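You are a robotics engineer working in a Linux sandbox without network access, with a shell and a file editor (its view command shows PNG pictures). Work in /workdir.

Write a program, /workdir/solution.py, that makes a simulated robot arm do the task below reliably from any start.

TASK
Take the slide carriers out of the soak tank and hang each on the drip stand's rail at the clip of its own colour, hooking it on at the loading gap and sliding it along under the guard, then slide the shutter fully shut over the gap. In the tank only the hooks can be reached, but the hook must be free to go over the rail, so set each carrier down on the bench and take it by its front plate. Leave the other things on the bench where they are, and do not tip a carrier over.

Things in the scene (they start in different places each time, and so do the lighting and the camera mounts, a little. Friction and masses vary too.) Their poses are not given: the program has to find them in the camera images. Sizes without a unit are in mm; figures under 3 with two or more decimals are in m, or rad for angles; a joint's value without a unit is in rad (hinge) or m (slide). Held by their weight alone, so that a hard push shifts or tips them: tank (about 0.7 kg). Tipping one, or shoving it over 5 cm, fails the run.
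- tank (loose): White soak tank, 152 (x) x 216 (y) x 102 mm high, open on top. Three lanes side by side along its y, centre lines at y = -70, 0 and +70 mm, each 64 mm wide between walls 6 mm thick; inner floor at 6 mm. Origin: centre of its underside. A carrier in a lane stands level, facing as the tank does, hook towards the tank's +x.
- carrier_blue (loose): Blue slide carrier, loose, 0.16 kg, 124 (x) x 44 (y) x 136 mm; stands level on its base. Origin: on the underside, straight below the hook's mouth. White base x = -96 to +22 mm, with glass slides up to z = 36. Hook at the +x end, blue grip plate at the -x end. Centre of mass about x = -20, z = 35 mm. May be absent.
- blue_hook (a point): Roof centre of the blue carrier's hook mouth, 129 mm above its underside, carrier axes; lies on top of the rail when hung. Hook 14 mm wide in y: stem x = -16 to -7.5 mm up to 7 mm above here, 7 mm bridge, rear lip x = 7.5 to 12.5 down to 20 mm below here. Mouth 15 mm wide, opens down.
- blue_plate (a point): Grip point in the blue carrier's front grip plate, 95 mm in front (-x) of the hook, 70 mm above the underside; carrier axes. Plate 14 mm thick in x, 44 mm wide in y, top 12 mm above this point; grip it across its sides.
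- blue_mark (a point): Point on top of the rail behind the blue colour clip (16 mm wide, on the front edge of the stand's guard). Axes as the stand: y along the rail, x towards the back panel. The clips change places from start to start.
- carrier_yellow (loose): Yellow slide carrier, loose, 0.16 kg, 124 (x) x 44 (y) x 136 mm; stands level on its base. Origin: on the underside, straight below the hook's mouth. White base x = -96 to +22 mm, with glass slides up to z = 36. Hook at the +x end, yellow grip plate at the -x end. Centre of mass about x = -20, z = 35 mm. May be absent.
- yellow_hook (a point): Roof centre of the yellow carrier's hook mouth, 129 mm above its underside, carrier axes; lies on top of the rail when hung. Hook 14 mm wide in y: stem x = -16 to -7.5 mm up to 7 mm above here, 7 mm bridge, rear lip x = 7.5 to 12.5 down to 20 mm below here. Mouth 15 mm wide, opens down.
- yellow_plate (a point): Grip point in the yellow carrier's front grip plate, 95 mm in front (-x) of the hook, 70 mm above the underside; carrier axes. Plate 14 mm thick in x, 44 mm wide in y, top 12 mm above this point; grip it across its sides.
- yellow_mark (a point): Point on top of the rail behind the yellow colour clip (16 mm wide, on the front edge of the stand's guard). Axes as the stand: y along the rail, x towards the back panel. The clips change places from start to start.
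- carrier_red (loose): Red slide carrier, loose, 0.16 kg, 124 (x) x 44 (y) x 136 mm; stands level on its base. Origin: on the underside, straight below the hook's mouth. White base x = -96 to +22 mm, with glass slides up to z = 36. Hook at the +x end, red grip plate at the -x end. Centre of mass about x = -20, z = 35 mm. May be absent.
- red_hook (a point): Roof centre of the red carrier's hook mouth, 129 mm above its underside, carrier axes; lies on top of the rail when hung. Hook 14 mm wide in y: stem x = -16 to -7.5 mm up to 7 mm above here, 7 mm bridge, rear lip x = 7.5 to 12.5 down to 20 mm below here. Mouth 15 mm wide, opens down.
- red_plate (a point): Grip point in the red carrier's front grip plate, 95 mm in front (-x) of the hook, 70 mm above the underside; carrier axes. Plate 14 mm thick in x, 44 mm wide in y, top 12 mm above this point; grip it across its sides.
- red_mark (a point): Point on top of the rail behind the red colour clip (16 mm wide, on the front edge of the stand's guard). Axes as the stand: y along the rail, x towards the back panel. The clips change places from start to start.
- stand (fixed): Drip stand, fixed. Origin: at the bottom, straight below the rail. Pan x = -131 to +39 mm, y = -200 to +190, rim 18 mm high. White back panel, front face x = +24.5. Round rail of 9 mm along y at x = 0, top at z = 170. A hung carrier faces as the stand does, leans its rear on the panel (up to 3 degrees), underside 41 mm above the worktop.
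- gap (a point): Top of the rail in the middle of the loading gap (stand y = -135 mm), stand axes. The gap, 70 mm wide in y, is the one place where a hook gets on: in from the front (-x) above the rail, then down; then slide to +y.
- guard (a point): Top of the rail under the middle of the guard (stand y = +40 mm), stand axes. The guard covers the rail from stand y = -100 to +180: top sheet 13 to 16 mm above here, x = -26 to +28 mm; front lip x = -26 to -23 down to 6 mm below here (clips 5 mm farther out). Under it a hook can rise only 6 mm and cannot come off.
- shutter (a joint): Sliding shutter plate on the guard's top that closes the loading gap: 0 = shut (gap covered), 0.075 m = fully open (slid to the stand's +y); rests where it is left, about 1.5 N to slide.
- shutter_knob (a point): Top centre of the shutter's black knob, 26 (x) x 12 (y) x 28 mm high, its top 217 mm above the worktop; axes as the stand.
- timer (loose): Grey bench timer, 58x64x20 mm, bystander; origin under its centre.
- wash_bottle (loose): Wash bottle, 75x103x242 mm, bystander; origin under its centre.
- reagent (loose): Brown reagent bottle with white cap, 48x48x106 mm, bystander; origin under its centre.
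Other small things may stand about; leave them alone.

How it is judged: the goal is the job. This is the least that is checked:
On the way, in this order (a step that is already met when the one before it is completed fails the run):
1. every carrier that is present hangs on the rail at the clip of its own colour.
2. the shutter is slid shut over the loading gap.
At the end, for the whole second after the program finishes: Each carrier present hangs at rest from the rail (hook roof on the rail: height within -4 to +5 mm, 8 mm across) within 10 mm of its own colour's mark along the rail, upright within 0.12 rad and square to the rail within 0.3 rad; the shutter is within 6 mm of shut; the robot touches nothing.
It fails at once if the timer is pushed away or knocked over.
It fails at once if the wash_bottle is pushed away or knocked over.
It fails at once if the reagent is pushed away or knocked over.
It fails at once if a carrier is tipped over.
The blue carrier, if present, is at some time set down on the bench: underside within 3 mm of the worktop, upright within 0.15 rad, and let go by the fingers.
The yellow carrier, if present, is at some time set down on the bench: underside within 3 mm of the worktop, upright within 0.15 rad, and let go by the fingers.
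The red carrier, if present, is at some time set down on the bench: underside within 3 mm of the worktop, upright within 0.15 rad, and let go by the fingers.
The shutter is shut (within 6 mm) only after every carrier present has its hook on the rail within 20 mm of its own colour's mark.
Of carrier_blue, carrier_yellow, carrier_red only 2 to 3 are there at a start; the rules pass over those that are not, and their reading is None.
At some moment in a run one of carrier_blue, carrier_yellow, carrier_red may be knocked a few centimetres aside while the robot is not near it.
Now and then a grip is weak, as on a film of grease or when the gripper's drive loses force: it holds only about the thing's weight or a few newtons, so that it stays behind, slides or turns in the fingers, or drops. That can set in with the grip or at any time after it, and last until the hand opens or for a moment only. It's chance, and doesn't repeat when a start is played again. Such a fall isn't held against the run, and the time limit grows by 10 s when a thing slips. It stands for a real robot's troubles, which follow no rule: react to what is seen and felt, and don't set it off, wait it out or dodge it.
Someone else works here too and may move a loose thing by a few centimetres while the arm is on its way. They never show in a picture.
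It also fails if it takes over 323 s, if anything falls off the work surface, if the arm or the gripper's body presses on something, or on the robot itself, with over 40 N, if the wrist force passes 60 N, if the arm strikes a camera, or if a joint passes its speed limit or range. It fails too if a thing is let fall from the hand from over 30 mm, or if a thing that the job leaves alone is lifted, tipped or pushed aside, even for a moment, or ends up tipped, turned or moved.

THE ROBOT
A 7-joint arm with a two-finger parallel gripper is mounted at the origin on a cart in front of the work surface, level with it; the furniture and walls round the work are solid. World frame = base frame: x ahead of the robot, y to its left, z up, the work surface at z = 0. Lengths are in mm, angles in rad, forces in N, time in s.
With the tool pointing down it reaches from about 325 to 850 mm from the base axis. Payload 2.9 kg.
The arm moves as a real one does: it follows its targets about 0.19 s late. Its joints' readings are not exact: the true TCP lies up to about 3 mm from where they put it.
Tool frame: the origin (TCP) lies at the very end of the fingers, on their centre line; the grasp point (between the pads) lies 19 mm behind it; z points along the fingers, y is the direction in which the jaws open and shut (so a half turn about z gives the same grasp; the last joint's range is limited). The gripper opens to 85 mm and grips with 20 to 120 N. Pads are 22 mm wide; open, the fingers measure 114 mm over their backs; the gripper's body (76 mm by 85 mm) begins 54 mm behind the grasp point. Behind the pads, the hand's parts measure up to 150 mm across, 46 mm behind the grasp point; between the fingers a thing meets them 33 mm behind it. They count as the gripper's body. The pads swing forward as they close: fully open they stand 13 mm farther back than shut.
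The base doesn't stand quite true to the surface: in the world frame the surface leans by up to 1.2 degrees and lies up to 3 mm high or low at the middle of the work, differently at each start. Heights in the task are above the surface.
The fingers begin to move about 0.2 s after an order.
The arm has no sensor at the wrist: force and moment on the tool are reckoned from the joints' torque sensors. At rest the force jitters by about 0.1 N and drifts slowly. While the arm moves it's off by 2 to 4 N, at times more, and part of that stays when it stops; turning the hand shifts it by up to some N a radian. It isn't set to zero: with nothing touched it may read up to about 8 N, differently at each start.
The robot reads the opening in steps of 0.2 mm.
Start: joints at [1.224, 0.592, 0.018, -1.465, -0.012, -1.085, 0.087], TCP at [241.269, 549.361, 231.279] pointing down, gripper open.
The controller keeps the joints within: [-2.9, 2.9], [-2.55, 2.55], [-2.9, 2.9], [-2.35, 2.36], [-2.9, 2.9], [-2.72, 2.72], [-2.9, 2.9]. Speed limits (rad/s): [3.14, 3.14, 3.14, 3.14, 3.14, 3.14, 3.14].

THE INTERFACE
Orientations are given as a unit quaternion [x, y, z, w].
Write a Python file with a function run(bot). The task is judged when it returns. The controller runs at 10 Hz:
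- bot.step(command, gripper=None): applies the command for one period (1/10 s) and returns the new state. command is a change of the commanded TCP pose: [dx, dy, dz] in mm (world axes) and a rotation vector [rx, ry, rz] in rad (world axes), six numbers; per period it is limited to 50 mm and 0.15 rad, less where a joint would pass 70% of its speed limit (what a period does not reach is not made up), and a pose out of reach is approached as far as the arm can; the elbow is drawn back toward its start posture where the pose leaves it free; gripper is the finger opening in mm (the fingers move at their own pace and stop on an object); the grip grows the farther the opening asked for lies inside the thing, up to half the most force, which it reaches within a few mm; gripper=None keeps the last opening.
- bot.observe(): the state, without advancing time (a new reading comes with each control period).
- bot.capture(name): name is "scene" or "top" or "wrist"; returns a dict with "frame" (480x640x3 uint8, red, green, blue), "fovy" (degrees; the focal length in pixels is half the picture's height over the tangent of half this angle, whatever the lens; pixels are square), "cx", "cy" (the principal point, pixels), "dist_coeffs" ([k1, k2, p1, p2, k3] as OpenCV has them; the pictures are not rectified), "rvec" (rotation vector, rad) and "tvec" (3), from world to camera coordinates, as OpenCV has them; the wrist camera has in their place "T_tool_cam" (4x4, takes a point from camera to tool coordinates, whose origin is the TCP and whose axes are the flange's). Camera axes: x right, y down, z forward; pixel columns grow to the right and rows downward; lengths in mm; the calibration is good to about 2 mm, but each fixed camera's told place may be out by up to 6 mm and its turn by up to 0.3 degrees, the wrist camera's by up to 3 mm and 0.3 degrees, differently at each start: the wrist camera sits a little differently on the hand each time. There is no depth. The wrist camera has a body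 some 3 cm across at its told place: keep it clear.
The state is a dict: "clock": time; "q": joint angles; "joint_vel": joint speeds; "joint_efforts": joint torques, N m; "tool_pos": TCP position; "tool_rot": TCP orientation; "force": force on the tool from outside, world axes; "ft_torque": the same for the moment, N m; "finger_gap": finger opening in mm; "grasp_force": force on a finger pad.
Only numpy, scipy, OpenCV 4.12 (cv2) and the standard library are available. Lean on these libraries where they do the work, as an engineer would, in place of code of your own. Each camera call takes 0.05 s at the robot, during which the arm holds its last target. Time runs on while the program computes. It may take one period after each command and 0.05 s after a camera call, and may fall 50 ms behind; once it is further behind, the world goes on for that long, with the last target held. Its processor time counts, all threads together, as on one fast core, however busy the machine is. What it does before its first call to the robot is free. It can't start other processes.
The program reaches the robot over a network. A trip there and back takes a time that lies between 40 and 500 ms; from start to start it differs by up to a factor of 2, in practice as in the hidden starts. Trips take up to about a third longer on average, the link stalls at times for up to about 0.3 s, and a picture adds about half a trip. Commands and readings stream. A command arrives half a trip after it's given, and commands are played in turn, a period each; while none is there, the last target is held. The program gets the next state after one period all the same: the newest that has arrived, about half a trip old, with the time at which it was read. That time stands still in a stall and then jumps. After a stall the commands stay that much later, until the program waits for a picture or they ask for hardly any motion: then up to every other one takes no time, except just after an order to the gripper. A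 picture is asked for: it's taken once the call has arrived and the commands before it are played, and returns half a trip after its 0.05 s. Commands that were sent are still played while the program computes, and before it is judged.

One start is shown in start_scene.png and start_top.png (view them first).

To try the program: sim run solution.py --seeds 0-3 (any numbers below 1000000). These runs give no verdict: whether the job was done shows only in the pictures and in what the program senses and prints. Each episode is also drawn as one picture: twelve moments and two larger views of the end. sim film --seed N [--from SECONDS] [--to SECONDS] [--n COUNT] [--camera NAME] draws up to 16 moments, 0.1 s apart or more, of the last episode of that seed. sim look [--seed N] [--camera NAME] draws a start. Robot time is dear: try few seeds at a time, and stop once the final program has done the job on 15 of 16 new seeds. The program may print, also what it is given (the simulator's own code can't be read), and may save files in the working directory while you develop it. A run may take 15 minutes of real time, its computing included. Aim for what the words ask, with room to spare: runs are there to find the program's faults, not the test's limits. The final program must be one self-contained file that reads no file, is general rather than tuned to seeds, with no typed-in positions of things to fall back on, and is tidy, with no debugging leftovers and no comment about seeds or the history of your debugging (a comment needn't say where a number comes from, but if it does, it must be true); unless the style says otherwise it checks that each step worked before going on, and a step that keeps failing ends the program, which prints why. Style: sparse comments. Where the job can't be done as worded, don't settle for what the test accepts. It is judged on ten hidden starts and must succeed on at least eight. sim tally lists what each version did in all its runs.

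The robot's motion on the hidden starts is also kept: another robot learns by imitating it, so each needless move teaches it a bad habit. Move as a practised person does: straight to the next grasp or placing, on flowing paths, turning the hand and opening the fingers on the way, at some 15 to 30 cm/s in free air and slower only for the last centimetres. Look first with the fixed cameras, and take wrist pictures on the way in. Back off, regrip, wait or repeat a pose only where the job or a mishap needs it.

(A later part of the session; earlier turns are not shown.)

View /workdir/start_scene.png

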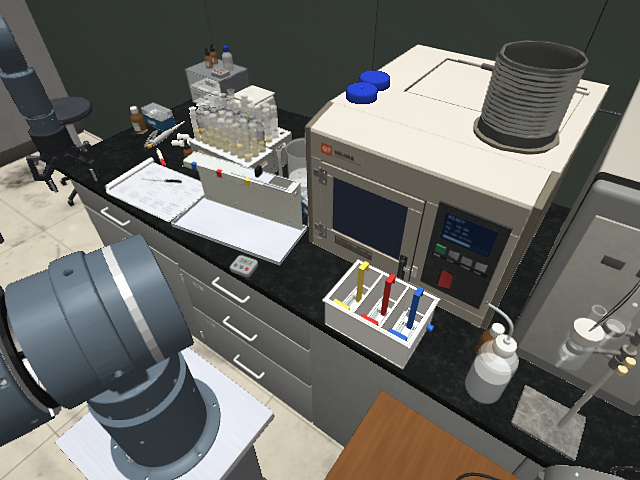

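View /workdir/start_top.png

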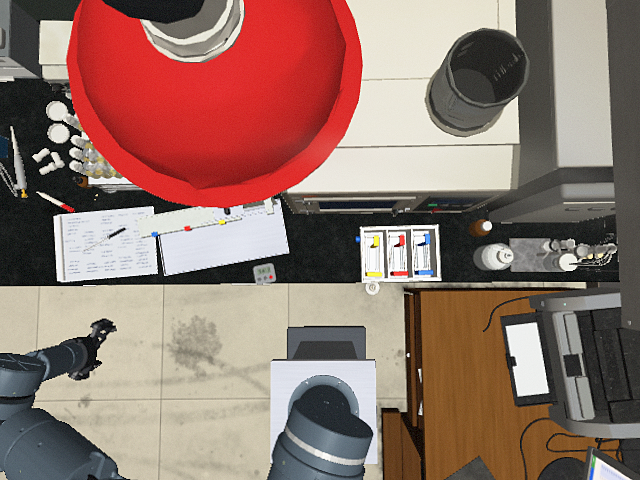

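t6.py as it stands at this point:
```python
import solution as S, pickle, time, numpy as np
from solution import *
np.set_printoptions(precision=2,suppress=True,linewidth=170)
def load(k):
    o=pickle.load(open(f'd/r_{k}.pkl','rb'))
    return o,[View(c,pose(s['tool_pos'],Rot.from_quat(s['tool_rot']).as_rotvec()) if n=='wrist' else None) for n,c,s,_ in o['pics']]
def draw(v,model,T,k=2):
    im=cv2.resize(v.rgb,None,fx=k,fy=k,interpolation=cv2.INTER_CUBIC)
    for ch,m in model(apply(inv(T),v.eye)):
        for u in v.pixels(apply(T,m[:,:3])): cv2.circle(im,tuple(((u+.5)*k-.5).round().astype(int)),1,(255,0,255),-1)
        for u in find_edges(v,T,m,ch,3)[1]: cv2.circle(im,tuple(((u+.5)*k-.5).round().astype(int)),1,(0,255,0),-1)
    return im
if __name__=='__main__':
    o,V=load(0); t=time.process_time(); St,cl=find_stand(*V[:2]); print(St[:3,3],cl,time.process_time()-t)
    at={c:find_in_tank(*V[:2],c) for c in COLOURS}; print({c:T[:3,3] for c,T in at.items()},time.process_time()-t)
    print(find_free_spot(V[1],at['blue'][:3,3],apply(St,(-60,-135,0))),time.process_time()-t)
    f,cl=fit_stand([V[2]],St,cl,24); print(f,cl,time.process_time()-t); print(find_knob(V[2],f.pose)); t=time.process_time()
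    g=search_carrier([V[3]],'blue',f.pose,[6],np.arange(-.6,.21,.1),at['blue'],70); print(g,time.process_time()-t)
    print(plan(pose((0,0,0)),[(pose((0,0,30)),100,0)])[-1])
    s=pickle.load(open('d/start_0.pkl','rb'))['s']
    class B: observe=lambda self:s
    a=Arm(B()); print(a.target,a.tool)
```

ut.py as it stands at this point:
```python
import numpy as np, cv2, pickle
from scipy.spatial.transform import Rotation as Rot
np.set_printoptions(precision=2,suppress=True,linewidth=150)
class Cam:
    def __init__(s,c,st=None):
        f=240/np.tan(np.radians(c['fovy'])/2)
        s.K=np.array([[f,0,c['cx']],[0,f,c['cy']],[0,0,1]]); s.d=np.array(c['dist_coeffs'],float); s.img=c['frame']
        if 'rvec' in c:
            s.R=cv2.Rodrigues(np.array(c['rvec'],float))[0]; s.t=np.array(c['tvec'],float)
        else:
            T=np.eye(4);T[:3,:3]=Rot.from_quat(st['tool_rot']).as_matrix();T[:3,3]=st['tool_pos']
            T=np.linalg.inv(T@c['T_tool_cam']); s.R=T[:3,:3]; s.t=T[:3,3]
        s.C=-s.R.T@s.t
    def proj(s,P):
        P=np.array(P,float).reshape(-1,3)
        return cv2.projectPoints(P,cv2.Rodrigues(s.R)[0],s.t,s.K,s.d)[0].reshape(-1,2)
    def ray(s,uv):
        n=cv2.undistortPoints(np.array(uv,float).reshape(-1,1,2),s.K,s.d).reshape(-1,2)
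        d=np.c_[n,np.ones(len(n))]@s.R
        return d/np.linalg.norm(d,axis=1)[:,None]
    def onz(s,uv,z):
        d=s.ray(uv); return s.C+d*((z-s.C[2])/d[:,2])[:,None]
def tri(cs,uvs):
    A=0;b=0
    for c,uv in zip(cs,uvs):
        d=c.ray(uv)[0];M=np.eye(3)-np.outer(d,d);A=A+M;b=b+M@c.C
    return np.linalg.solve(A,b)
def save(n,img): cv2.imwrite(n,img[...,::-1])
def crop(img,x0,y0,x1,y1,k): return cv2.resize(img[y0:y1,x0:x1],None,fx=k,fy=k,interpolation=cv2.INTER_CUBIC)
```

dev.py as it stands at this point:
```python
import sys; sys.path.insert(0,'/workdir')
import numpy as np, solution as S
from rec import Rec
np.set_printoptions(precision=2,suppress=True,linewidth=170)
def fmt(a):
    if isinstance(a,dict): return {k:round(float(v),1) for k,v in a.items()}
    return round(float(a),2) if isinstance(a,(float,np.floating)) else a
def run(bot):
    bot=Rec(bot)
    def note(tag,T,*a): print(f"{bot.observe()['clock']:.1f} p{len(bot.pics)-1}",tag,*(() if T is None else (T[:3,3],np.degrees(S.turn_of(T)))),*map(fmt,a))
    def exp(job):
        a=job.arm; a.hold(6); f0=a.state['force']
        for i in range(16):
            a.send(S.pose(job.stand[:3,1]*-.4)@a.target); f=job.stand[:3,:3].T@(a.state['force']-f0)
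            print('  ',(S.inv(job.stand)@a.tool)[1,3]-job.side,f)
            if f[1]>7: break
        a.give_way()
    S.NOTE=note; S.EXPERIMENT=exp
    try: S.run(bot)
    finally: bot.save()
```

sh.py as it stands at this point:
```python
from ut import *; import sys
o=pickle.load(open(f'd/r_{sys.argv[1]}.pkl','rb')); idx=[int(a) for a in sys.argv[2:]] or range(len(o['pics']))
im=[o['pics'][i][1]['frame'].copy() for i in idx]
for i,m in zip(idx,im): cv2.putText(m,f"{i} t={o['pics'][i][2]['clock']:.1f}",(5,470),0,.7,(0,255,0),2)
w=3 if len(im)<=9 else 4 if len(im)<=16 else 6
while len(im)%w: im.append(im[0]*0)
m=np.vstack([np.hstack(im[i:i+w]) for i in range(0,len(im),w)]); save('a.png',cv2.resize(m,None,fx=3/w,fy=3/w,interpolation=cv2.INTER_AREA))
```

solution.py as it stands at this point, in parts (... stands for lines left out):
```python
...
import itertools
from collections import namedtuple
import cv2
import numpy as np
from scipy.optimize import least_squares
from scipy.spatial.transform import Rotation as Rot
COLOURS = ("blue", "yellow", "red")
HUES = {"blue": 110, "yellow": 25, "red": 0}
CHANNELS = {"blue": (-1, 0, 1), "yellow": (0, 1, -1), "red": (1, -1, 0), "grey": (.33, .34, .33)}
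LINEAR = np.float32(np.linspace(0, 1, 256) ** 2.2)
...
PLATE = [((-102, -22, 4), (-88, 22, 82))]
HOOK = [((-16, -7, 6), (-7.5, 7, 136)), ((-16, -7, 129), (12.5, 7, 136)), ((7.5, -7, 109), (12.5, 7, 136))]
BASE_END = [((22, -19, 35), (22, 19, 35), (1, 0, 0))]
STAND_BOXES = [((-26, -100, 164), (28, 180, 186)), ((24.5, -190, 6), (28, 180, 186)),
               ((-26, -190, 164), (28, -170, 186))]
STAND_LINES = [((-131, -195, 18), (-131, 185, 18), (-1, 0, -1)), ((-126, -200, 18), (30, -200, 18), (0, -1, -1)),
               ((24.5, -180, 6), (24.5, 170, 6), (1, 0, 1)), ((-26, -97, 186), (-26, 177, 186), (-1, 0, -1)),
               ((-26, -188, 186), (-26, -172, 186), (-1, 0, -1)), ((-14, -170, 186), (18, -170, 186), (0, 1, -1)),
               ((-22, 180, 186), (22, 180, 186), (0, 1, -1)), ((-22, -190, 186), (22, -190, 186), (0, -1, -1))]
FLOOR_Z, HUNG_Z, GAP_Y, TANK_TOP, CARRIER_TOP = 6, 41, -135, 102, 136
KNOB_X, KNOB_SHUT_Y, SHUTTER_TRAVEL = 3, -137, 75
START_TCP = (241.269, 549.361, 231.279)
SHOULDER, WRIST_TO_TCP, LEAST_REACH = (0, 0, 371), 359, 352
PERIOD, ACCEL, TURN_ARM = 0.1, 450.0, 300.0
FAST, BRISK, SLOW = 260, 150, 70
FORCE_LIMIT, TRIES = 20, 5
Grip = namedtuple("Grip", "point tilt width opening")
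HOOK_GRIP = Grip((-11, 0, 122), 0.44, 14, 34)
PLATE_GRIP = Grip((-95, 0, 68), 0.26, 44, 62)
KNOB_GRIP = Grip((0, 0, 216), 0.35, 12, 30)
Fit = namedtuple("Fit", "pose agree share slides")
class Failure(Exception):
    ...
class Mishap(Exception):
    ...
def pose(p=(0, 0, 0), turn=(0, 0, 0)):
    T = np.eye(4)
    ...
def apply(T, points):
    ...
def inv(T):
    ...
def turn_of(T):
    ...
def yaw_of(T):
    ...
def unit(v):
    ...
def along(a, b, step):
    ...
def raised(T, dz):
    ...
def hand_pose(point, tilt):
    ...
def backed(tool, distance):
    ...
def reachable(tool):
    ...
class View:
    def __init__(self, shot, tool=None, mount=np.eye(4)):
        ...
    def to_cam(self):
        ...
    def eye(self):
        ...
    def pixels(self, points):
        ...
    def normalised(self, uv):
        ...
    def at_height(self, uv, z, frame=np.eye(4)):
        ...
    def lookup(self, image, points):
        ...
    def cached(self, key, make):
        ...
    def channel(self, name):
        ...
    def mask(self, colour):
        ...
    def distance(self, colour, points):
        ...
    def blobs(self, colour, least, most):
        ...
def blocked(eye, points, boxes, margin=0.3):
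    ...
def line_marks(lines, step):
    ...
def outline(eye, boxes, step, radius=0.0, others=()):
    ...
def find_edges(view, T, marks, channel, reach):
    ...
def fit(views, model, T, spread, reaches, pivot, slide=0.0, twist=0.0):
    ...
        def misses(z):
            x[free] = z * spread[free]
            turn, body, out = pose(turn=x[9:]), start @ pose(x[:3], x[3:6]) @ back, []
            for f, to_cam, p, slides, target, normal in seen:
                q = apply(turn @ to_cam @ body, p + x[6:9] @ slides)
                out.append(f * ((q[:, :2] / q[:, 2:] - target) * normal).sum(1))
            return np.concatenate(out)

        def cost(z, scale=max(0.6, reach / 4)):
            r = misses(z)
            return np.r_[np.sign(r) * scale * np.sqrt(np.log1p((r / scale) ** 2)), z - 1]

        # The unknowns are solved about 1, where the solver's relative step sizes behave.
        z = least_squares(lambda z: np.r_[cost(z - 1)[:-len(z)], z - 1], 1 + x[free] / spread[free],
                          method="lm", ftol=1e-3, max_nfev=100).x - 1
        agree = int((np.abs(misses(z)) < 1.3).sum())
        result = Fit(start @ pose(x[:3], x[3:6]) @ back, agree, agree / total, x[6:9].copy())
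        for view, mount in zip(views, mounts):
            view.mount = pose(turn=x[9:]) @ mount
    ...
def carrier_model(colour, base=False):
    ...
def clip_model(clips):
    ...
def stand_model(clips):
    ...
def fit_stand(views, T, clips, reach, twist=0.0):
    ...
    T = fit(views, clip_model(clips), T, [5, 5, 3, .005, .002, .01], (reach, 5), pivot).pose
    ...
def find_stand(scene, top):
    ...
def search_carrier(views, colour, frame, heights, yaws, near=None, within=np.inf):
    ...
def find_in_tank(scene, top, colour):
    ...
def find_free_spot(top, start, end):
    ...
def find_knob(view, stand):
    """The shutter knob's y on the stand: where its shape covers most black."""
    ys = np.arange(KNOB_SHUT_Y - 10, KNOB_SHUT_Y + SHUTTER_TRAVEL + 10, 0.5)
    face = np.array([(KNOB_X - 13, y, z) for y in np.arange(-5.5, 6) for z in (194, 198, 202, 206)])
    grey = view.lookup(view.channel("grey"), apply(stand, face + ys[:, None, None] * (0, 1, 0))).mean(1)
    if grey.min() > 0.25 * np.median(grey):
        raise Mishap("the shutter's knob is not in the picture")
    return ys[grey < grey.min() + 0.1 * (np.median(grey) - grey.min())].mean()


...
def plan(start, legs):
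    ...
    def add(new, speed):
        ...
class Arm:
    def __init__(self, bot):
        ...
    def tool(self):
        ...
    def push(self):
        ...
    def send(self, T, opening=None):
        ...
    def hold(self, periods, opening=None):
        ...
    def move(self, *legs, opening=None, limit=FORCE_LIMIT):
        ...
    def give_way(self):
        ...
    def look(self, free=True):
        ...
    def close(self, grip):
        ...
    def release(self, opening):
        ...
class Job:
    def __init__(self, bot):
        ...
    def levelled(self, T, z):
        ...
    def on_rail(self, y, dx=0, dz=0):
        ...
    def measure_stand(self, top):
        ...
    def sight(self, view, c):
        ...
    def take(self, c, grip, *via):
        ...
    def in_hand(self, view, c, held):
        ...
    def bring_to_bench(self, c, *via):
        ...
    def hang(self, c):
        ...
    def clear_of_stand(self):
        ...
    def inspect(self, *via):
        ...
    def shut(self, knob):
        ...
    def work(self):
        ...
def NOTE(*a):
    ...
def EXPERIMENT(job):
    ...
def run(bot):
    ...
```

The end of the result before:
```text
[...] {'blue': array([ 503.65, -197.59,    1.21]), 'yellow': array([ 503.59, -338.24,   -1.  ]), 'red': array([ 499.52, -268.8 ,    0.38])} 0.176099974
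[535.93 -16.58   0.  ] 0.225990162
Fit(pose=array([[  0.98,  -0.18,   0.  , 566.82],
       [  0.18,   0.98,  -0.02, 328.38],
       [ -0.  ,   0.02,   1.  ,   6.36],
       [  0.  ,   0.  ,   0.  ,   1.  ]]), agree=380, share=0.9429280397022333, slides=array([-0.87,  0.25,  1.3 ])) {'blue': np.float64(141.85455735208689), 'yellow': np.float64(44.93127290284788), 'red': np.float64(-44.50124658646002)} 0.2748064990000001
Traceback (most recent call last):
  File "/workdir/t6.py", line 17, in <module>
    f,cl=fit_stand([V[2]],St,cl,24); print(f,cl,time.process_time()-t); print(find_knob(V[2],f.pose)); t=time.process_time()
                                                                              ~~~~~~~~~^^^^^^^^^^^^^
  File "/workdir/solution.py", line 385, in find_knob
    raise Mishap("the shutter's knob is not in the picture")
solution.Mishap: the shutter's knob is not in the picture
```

```bash
cd /workdir; cat > t7.py <<'E'
from t6 import *; import ut
o,V=load(0); St,cl=find_stand(*V[:2]); f,cl=fit_stand([V[2]],St,cl,24); v=V[2]
ys=np.arange(-140,-50,3.)
face = np.array([(KNOB_X - 13, y, z) for y in np.arange(-5.5, 6) for z in (194, 198, 202, 206)])
print(np.c_[ys,100*v.lookup(v.channel("grey"), apply(f.pose, face + ys[:, None, None] * (0, 1, 0))).mean(1)].T)
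M=lambda eye:[('grey',outline(eye,[((-13,-69,187),(13,-57,217))],2,2.5))]
ut.save('a.png',draw(v,M,f.pose,5)[:700,1500:2900])
E
python3 t7.py
```

View /workdir/a.png

```text
[[-140.   -137.   -134.   -131.   -128.   -125.   -122.   -119.   -116.   -113.   -110.   -107.   -104.   -101.    -98.    -95.    -92.    -89.
   -86.    -83.    -80.    -77.    -74.    -71.    -68.    -65.    -62.    -59.    -56.    -53.  ]
 [  11.16   11.21   11.26   11.29   11.34   11.39   11.48   11.51   11.52   11.54   11.52   11.94   15.83   24.34   34.12   43.49   49.33   50.81
    51.02   51.26   51.71   51.87   50.81   39.42   26.52   13.64    3.42   10.12   23.05   36.07]]
```

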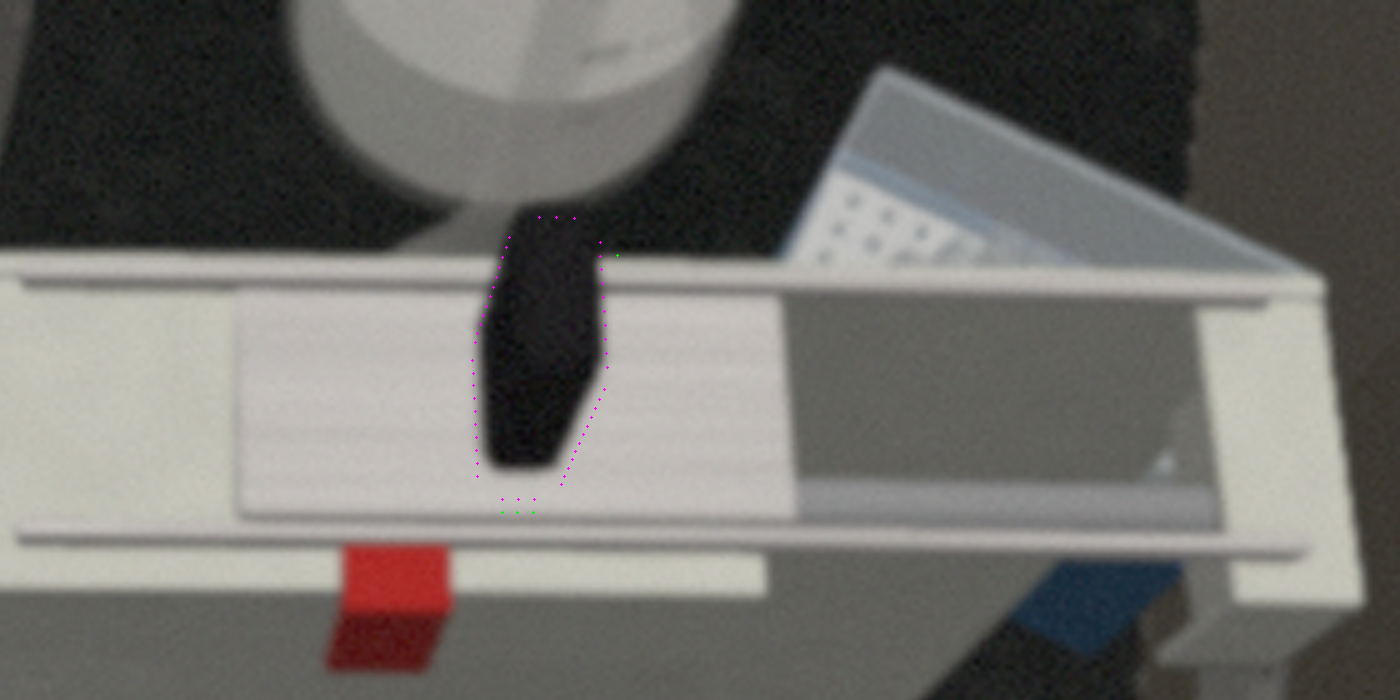

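```bash
cd /workdir; python3 - <<'E'
s=open('solution.py').read()
s=s.replace('''for y in np.arange(-5.5, 6) for z in (194, 198, 202, 206)])''','''for y in np.arange(-4.5, 5) for z in (196, 199, 202, 205)])''')
s=s.replace('''    if grey.min() > 0.25 * np.median(grey):''','''    if grey.min() > 0.1 * grey.max():''').replace("0.1 * (np.median(grey) - grey.min())","0.08 * np.ptp(grey)")
s=s.replace('''        def cost(z, scale=max(0.6, reach / 4)):
            r = misses(z)
            return np.r_[np.sign(r) * scale * np.sqrt(np.log1p((r / scale) ** 2)), z - 1]

        # The unknowns are solved about 1, where the solver's relative step sizes behave.
        z = least_squares(lambda z: np.r_[cost(z - 1)[:-len(z)], z - 1], 1 + x[free] / spread[free],
                          method="lm", ftol=1e-3, max_nfev=100).x - 1
''','''        def cost(z, scale=max(0.6, reach / 4)):
            r = misses(z)
            return np.r_[np.sign(r) * scale * np.sqrt(np.log1p((r / scale) ** 2)), z]

        z = least_squares(cost, x[free] / spread[free], ftol=1e-3, max_nfev=10).x
''')
open('solution.py','w').write(s)
E
python3 t6.py && sim run dev.py --seeds 1-1
```

```text
[572.63 333.55   4.25] {'blue': np.float64(142.53607661534176), 'yellow': np.float64(44.65302888078498), 'red': np.float64(-45.7869055662858)} 0.10605797599999989
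{'blue': array([ 503.66, -197.58,    1.21]), 'yellow': array([ 503.59, -338.24,   -1.  ]), 'red': array([ 499.51, -268.81,    0.38])} 0.16840526600000005
[535.94 -16.57   0.  ] 0.20150451199999997
Fit(pose=array([[  0.98,  -0.18,   0.  , 566.82],
       [  0.18,   0.98,  -0.02, 328.38],
       [ -0.  ,   0.02,   1.  ,   6.36],
       [  0.  ,   0.  ,   0.  ,   1.  ]]), agree=380, share=0.9429280397022333, slides=array([-0.68,  0.28,  1.29])) {'blue': np.float64(141.8516847762722), 'yellow': np.float64(44.93216535690181), 'red': np.float64(-44.49975731536935)} 0.24621978499999997
-61.5
(array([[   1.  ,    0.02,    0.  ,  494.22],
       [  -0.02,    1.  ,   -0.02, -196.3 ],
       [  -0.  ,    0.02,    1.  ,    4.21],
       [   0.  ,    0.  ,    0.  ,    1.  ]]), np.float64(3.4676637649536133)) 0.007921874999999856
[[ 1.  0.  0.  0.]
 [ 0.  1.  0.  0.]
 [ 0.  0.  1. 30.]
 [ 0.  0.  0.  1.]]
[[  0.4    0.92   0.   241.27]
 [  0.92  -0.4   -0.   549.36]
 [  0.     0.    -1.   231.28]
 [  0.     0.     0.     1.  ]] [[  0.4    0.92  -0.01 239.62]
 [  0.92  -0.4   -0.01 548.78]
 [ -0.01  -0.    -1.   225.08]
 [  0.     0.     0.     1.  ]]
seed 1: stopped at 26.92 s: the force at the wrist passed 60 N (26.92 s, 0.33 s of it while the program computed)
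  peaks (forces smoothed over 0.04 s; joint_speed as a share of its limit): {'wrist_N': 60.26, 'joint_speed': 0.41}
  printed:
    5.4 p3 stand [560.01 328.53  -1.49] [ 0.21  1.06 11.3 ] 532 {'blue': -52.0, 'yellow': 34.5, 'red': 133.8} [-0.03 -0.13  0.16]
    8.4 p4 sight [ 4.82  1.83 -0.  ] [0.   0.   4.12] red 52 0.25 2.57
    13.5 p5 hand [-9.18  6.63 -6.65] [ 2.22  2.82 -0.52] red 82 9.27 [0. 0. 0.] 58.04
    16.5 p6 sight [-7.66  1.17  0.  ] [0.   0.   0.24] red 140 0.67 0.4
    19.0 p7 hand [ 0.37  0.24 -0.92] [-0.04  0.1  -0.92] red 125 1.09 [0. 0. 0.] 61.16
    20.9 p8 hand [ 0.4   0.32 -0.87] [ 0.01  0.06 -0.89] red 109 1.02 [0. 0. 0.] 61.19
    22.8 p9 hand [ 0.62  0.19 -0.79] [-0.06 -0.11 -0.91] red 103 1.17 [0.59 2.05 1.17] 61.2
    saved 1
seed 1 drawn, picture: /workdir/pics/film_4_1.png
1 run
```

```bash
cd /workdir; python3 sh.py 1; cat > lg.py <<'E'
from t6 import *; import sys
o=pickle.load(open(f'd/r_{sys.argv[1]}.pkl','rb')); a,b=map(float,sys.argv[2:4]); P=np.array(START_TCP)
for c,g,s in o['log']:
    P=P+c[:3]
    if a<s['clock']<b: print(round(s['clock'],2),g,P,s['tool_pos']-P,s['force'],s['finger_gap'].__round__(1),round(s['grasp_force'],1),s['q'])
E
python3 lg.py 1 22.5 28
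```

View /workdir/a.png

View /workdir/pics/film_4_1.png

```text
22.52 None [499.91 178.41  92.67] [1.53 0.57 1.51] [-4.33 -3.72 -0.87] 43.0 61.2 [ 0.62  0.66 -0.21 -1.95  0.23 -0.31  0.06]
22.63 None [499.91 178.41  92.67] [0.91 0.36 0.73] [-4.24 -3.42 -0.97] 43.0 61.2 [ 0.62  0.66 -0.21 -1.95  0.23 -0.31  0.06]
22.93 None [499.25 181.73  92.69] [ 0.65 -3.04 -0.06] [-3.61 -3.29 -0.87] 43.0 61.2 [ 0.62  0.66 -0.21 -1.95  0.23 -0.31  0.06]
23.02 None [498.   188.    92.73] [ 1.82 -9.33 -0.14] [-3.73 -3.2  -0.88] 43.0 61.2 [ 0.62  0.66 -0.21 -1.95  0.23 -0.31  0.07]
23.12 None [496.21 196.94  92.78] [  3.85 -18.46  -0.07] [-3.72 -3.32 -1.05] 43.0 61.2 [ 0.62  0.66 -0.21 -1.95  0.23 -0.31  0.07]
23.23 None [494.26 206.71  92.83] [  3.81 -24.29  -1.1 ] [-2.53 -5.3  -1.69] 43.0 61.2 [ 0.63  0.66 -0.21 -1.95  0.23 -0.31  0.08]
23.32 None [492.21 216.99  92.89] [  2.25 -26.81  -2.54] [-4.15 -5.91  0.34] 43.0 61.4 [ 0.65  0.67 -0.21 -1.95  0.23 -0.31  0.1 ]
23.43 None [489.82 228.97  92.96] [  5.18 -30.78  -1.75] [-3.87 -5.68 -2.99] 43.0 61.2 [ 0.67  0.67 -0.22 -1.95  0.23 -0.31  0.11]
23.52 None [487.04 242.89  93.04] [  7.61 -34.07  -0.77] [-3.44 -4.8  -2.59] 43.0 61.2 [ 0.7   0.68 -0.23 -1.93  0.23 -0.31  0.13]
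23.62 None [484.11 257.57  93.12] [  7.69 -38.15  -0.77] [-3.75 -5.25 -2.83] 43.0 61.2 [ 0.73  0.69 -0.24 -1.92  0.23 -0.32  0.16]
23.73 None [481.17 272.27  93.2 ] [  8.35 -40.49  -0.59] [-3.79 -5.42 -3.01] 43.0 61.2 [ 0.76  0.69 -0.25 -1.91  0.22 -0.33  0.19]
23.82 None [478.24 286.97  93.28] [  8.73 -42.56  -0.68] [-3.16 -5.8  -2.69] 43.0 61.2 [ 0.79  0.7  -0.26 -1.9   0.22 -0.34  0.21]
23.93 None [475.3  301.67  93.36] [  8.39 -41.64  -0.86] [-3.37 -5.48 -3.36] 43.0 61.2 [ 0.83  0.71 -0.27 -1.88  0.22 -0.35  0.25]
24.02 None [472.37 316.37  93.45] [  8.29 -41.7   -0.99] [-3.92 -4.9  -3.42] 43.0 61.2 [ 0.86  0.72 -0.28 -1.87  0.22 -0.36  0.28]
24.12 None [469.43 331.07  93.53] [  8.17 -41.7   -1.11] [-4.13 -5.78 -3.36] 43.0 61.2 [ 0.89  0.73 -0.28 -1.85  0.22 -0.37  0.31]
24.23 None [466.5  345.77  93.61] [  8.04 -41.7   -1.22] [-4.36 -5.13 -2.89] 43.0 61.2 [ 0.92  0.74 -0.29 -1.83  0.21 -0.38  0.35]
24.32 None [463.56 360.47  93.69] [  7.92 -41.7   -1.33] [-4.36 -5.37 -2.67] 43.0 61.2 [ 0.95  0.75 -0.3  -1.81  0.21 -0.39  0.38]
24.43 None [460.63 375.17  93.78] [  7.79 -41.71  -1.45] [-4.45 -5.04 -3.09] 43.0 61.2 [ 0.98  0.77 -0.3  -1.79  0.2  -0.41  0.41]
24.52 None [457.69 389.87  93.86] [  7.92 -42.95  -1.56] [-3.75 -4.87 -3.43] 43.0 61.2 [ 1.    0.78 -0.3  -1.77  0.19 -0.42  0.44]
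24.62 None [454.81 404.31  93.94] [  7.48 -41.48  -1.69] [-3.48 -5.15 -3.29] 43.0 61.2 [ 1.03  0.79 -0.31 -1.75  0.19 -0.43  0.47]
24.73 None [452.24 417.16  93.97] [  6.98 -39.66  -1.77] [-3.84 -4.87 -2.66] 43.0 61.2 [ 1.05  0.8  -0.31 -1.73  0.18 -0.45  0.51]
24.82 None [450.34 426.68  93.85] [  5.83 -34.59  -1.72] [-4.12 -4.95 -2.89] 43.0 61.2 [ 1.08  0.81 -0.31 -1.7   0.17 -0.46  0.54]
24.93 None [449.07 433.01  93.58] [  4.15 -27.14  -1.49] [-3.69 -5.22 -3.08] 43.0 61.2 [ 1.09  0.82 -0.31 -1.68  0.16 -0.48  0.57]
25.02 None [448.19 437.35  93.32] [  3.37 -20.79  -0.74] [-3.56 -4.96 -3.03] 43.0 61.2 [ 1.11  0.83 -0.31 -1.66  0.15 -0.49  0.59]
25.12 None [447.73 439.67  93.18] [  3.08 -14.27   0.2 ] [-3.43 -4.7  -2.97] 43.0 61.2 [ 1.12  0.83 -0.31 -1.65  0.15 -0.5   0.61]
25.23 None [447.62 440.22  93.14] [  2.97 -10.3    0.88] [-5.48 -5.38 -2.54] 43.0 61.2 [ 1.12  0.84 -0.31 -1.64  0.14 -0.51  0.63]
25.32 None [447.62 440.22  93.14] [ 2.52 -8.    0.96] [-6.39 -6.59 -2.19] 43.0 61.2 [ 1.13  0.84 -0.31 -1.63  0.13 -0.52  0.64]
25.42 None [447.62 440.22  93.14] [ 1.61 -3.68  0.6 ] [-5.54 -5.38 -2.48] 43.0 61.3 [ 1.13  0.84 -0.3  -1.63  0.13 -0.52  0.65]
25.52 62 [447.62 440.22  93.14] [ 1.03 -1.27  0.15] [-3.37 -4.97 -2.55] 43.0 61.3 [ 1.13  0.84 -0.3  -1.63  0.12 -0.52  0.65]
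25.61 62 [447.62 440.22  93.14] [ 0.22  0.06 -0.36] [-3.29 -4.85 -2.3 ] 43.0 61.3 [ 1.13  0.84 -0.3  -1.63  0.11 -0.52  0.66]
25.73 62 [447.62 440.22  93.14] [-0.81  1.71 -1.12] [-2.78 -4.72 -2.39] 43.0 61.3 [ 1.13  0.84 -0.29 -1.63  0.11 -0.52  0.66]
25.82 62 [447.62 440.22  93.14] [-1.25  3.11 -1.32] [-3.03 -4.41 -0.77] 53.8 0.0 [ 1.13  0.84 -0.29 -1.63  0.1  -0.52  0.67]
25.92 34 [446.84 440.05  96.35] [-0.52  3.71 -5.2 ] [-3.4  -3.93 -1.01] 62.0 0.0 [ 1.13  0.84 -0.28 -1.63  0.1  -0.52  0.67]
26.02 34 [445.3  439.71 102.73] [  1.47   2.34 -11.84] [-3.42 -3.4  -1.28] 62.0 0.0 [ 1.12  0.84 -0.28 -1.63  0.09 -0.52  0.68]
26.12 34 [442.72 439.13 113.36] [  4.06   1.29 -20.58] [-3.89 -3.38 -2.78] 62.0 0.0 [ 1.12  0.83 -0.28 -1.63  0.09 -0.52  0.68]
26.23 34 [439.31 438.14 127.55] [  8.02   3.12 -29.8 ] [-3.63 -2.83 -3.91] 50.1 0.0 [ 1.12  0.82 -0.28 -1.64  0.08 -0.52  0.68]
26.32 34 [435.64 435.47 143.21] [ 10.45   3.72 -38.19] [-2.9  -3.09 -5.27] 42.6 65.3 [ 1.12  0.81 -0.28 -1.64  0.08 -0.53  0.69]
26.43 34 [432.59 428.79 157.55] [  9.64   7.51 -43.46] [ -4.59  -4.05 -14.87] 42.6 64.1 [ 1.12  0.79 -0.28 -1.64  0.07 -0.55  0.69]
26.52 34 [430.86 417.07 167.93] [  6.15  19.27 -40.76] [ -4.19  -5.84 -13.93] 42.6 63.3 [ 1.13  0.76 -0.28 -1.65  0.06 -0.57  0.7 ]
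26.62 34 [430.66 401.81 173.08] [  4.18  33.59 -29.12] [ -3.54  -1.35 -12.32] 42.6 62.3 [ 1.14  0.73 -0.28 -1.65  0.06 -0.59  0.7 ]
26.73 34 [431.58 384.31 174.32] [  4.64  46.49 -14.48] [ 13.12   6.71 -21.46] 42.4 64.1 [ 1.14  0.7  -0.29 -1.66  0.05 -0.6   0.7 ]
26.8 None [435.47 417.35 163.45] [3.35 7.88 6.79] [ 26.28  13.75 -17.99] 42.4 65.4 [ 1.14  0.68 -0.3  -1.68  0.04 -0.59  0.7 ]
```

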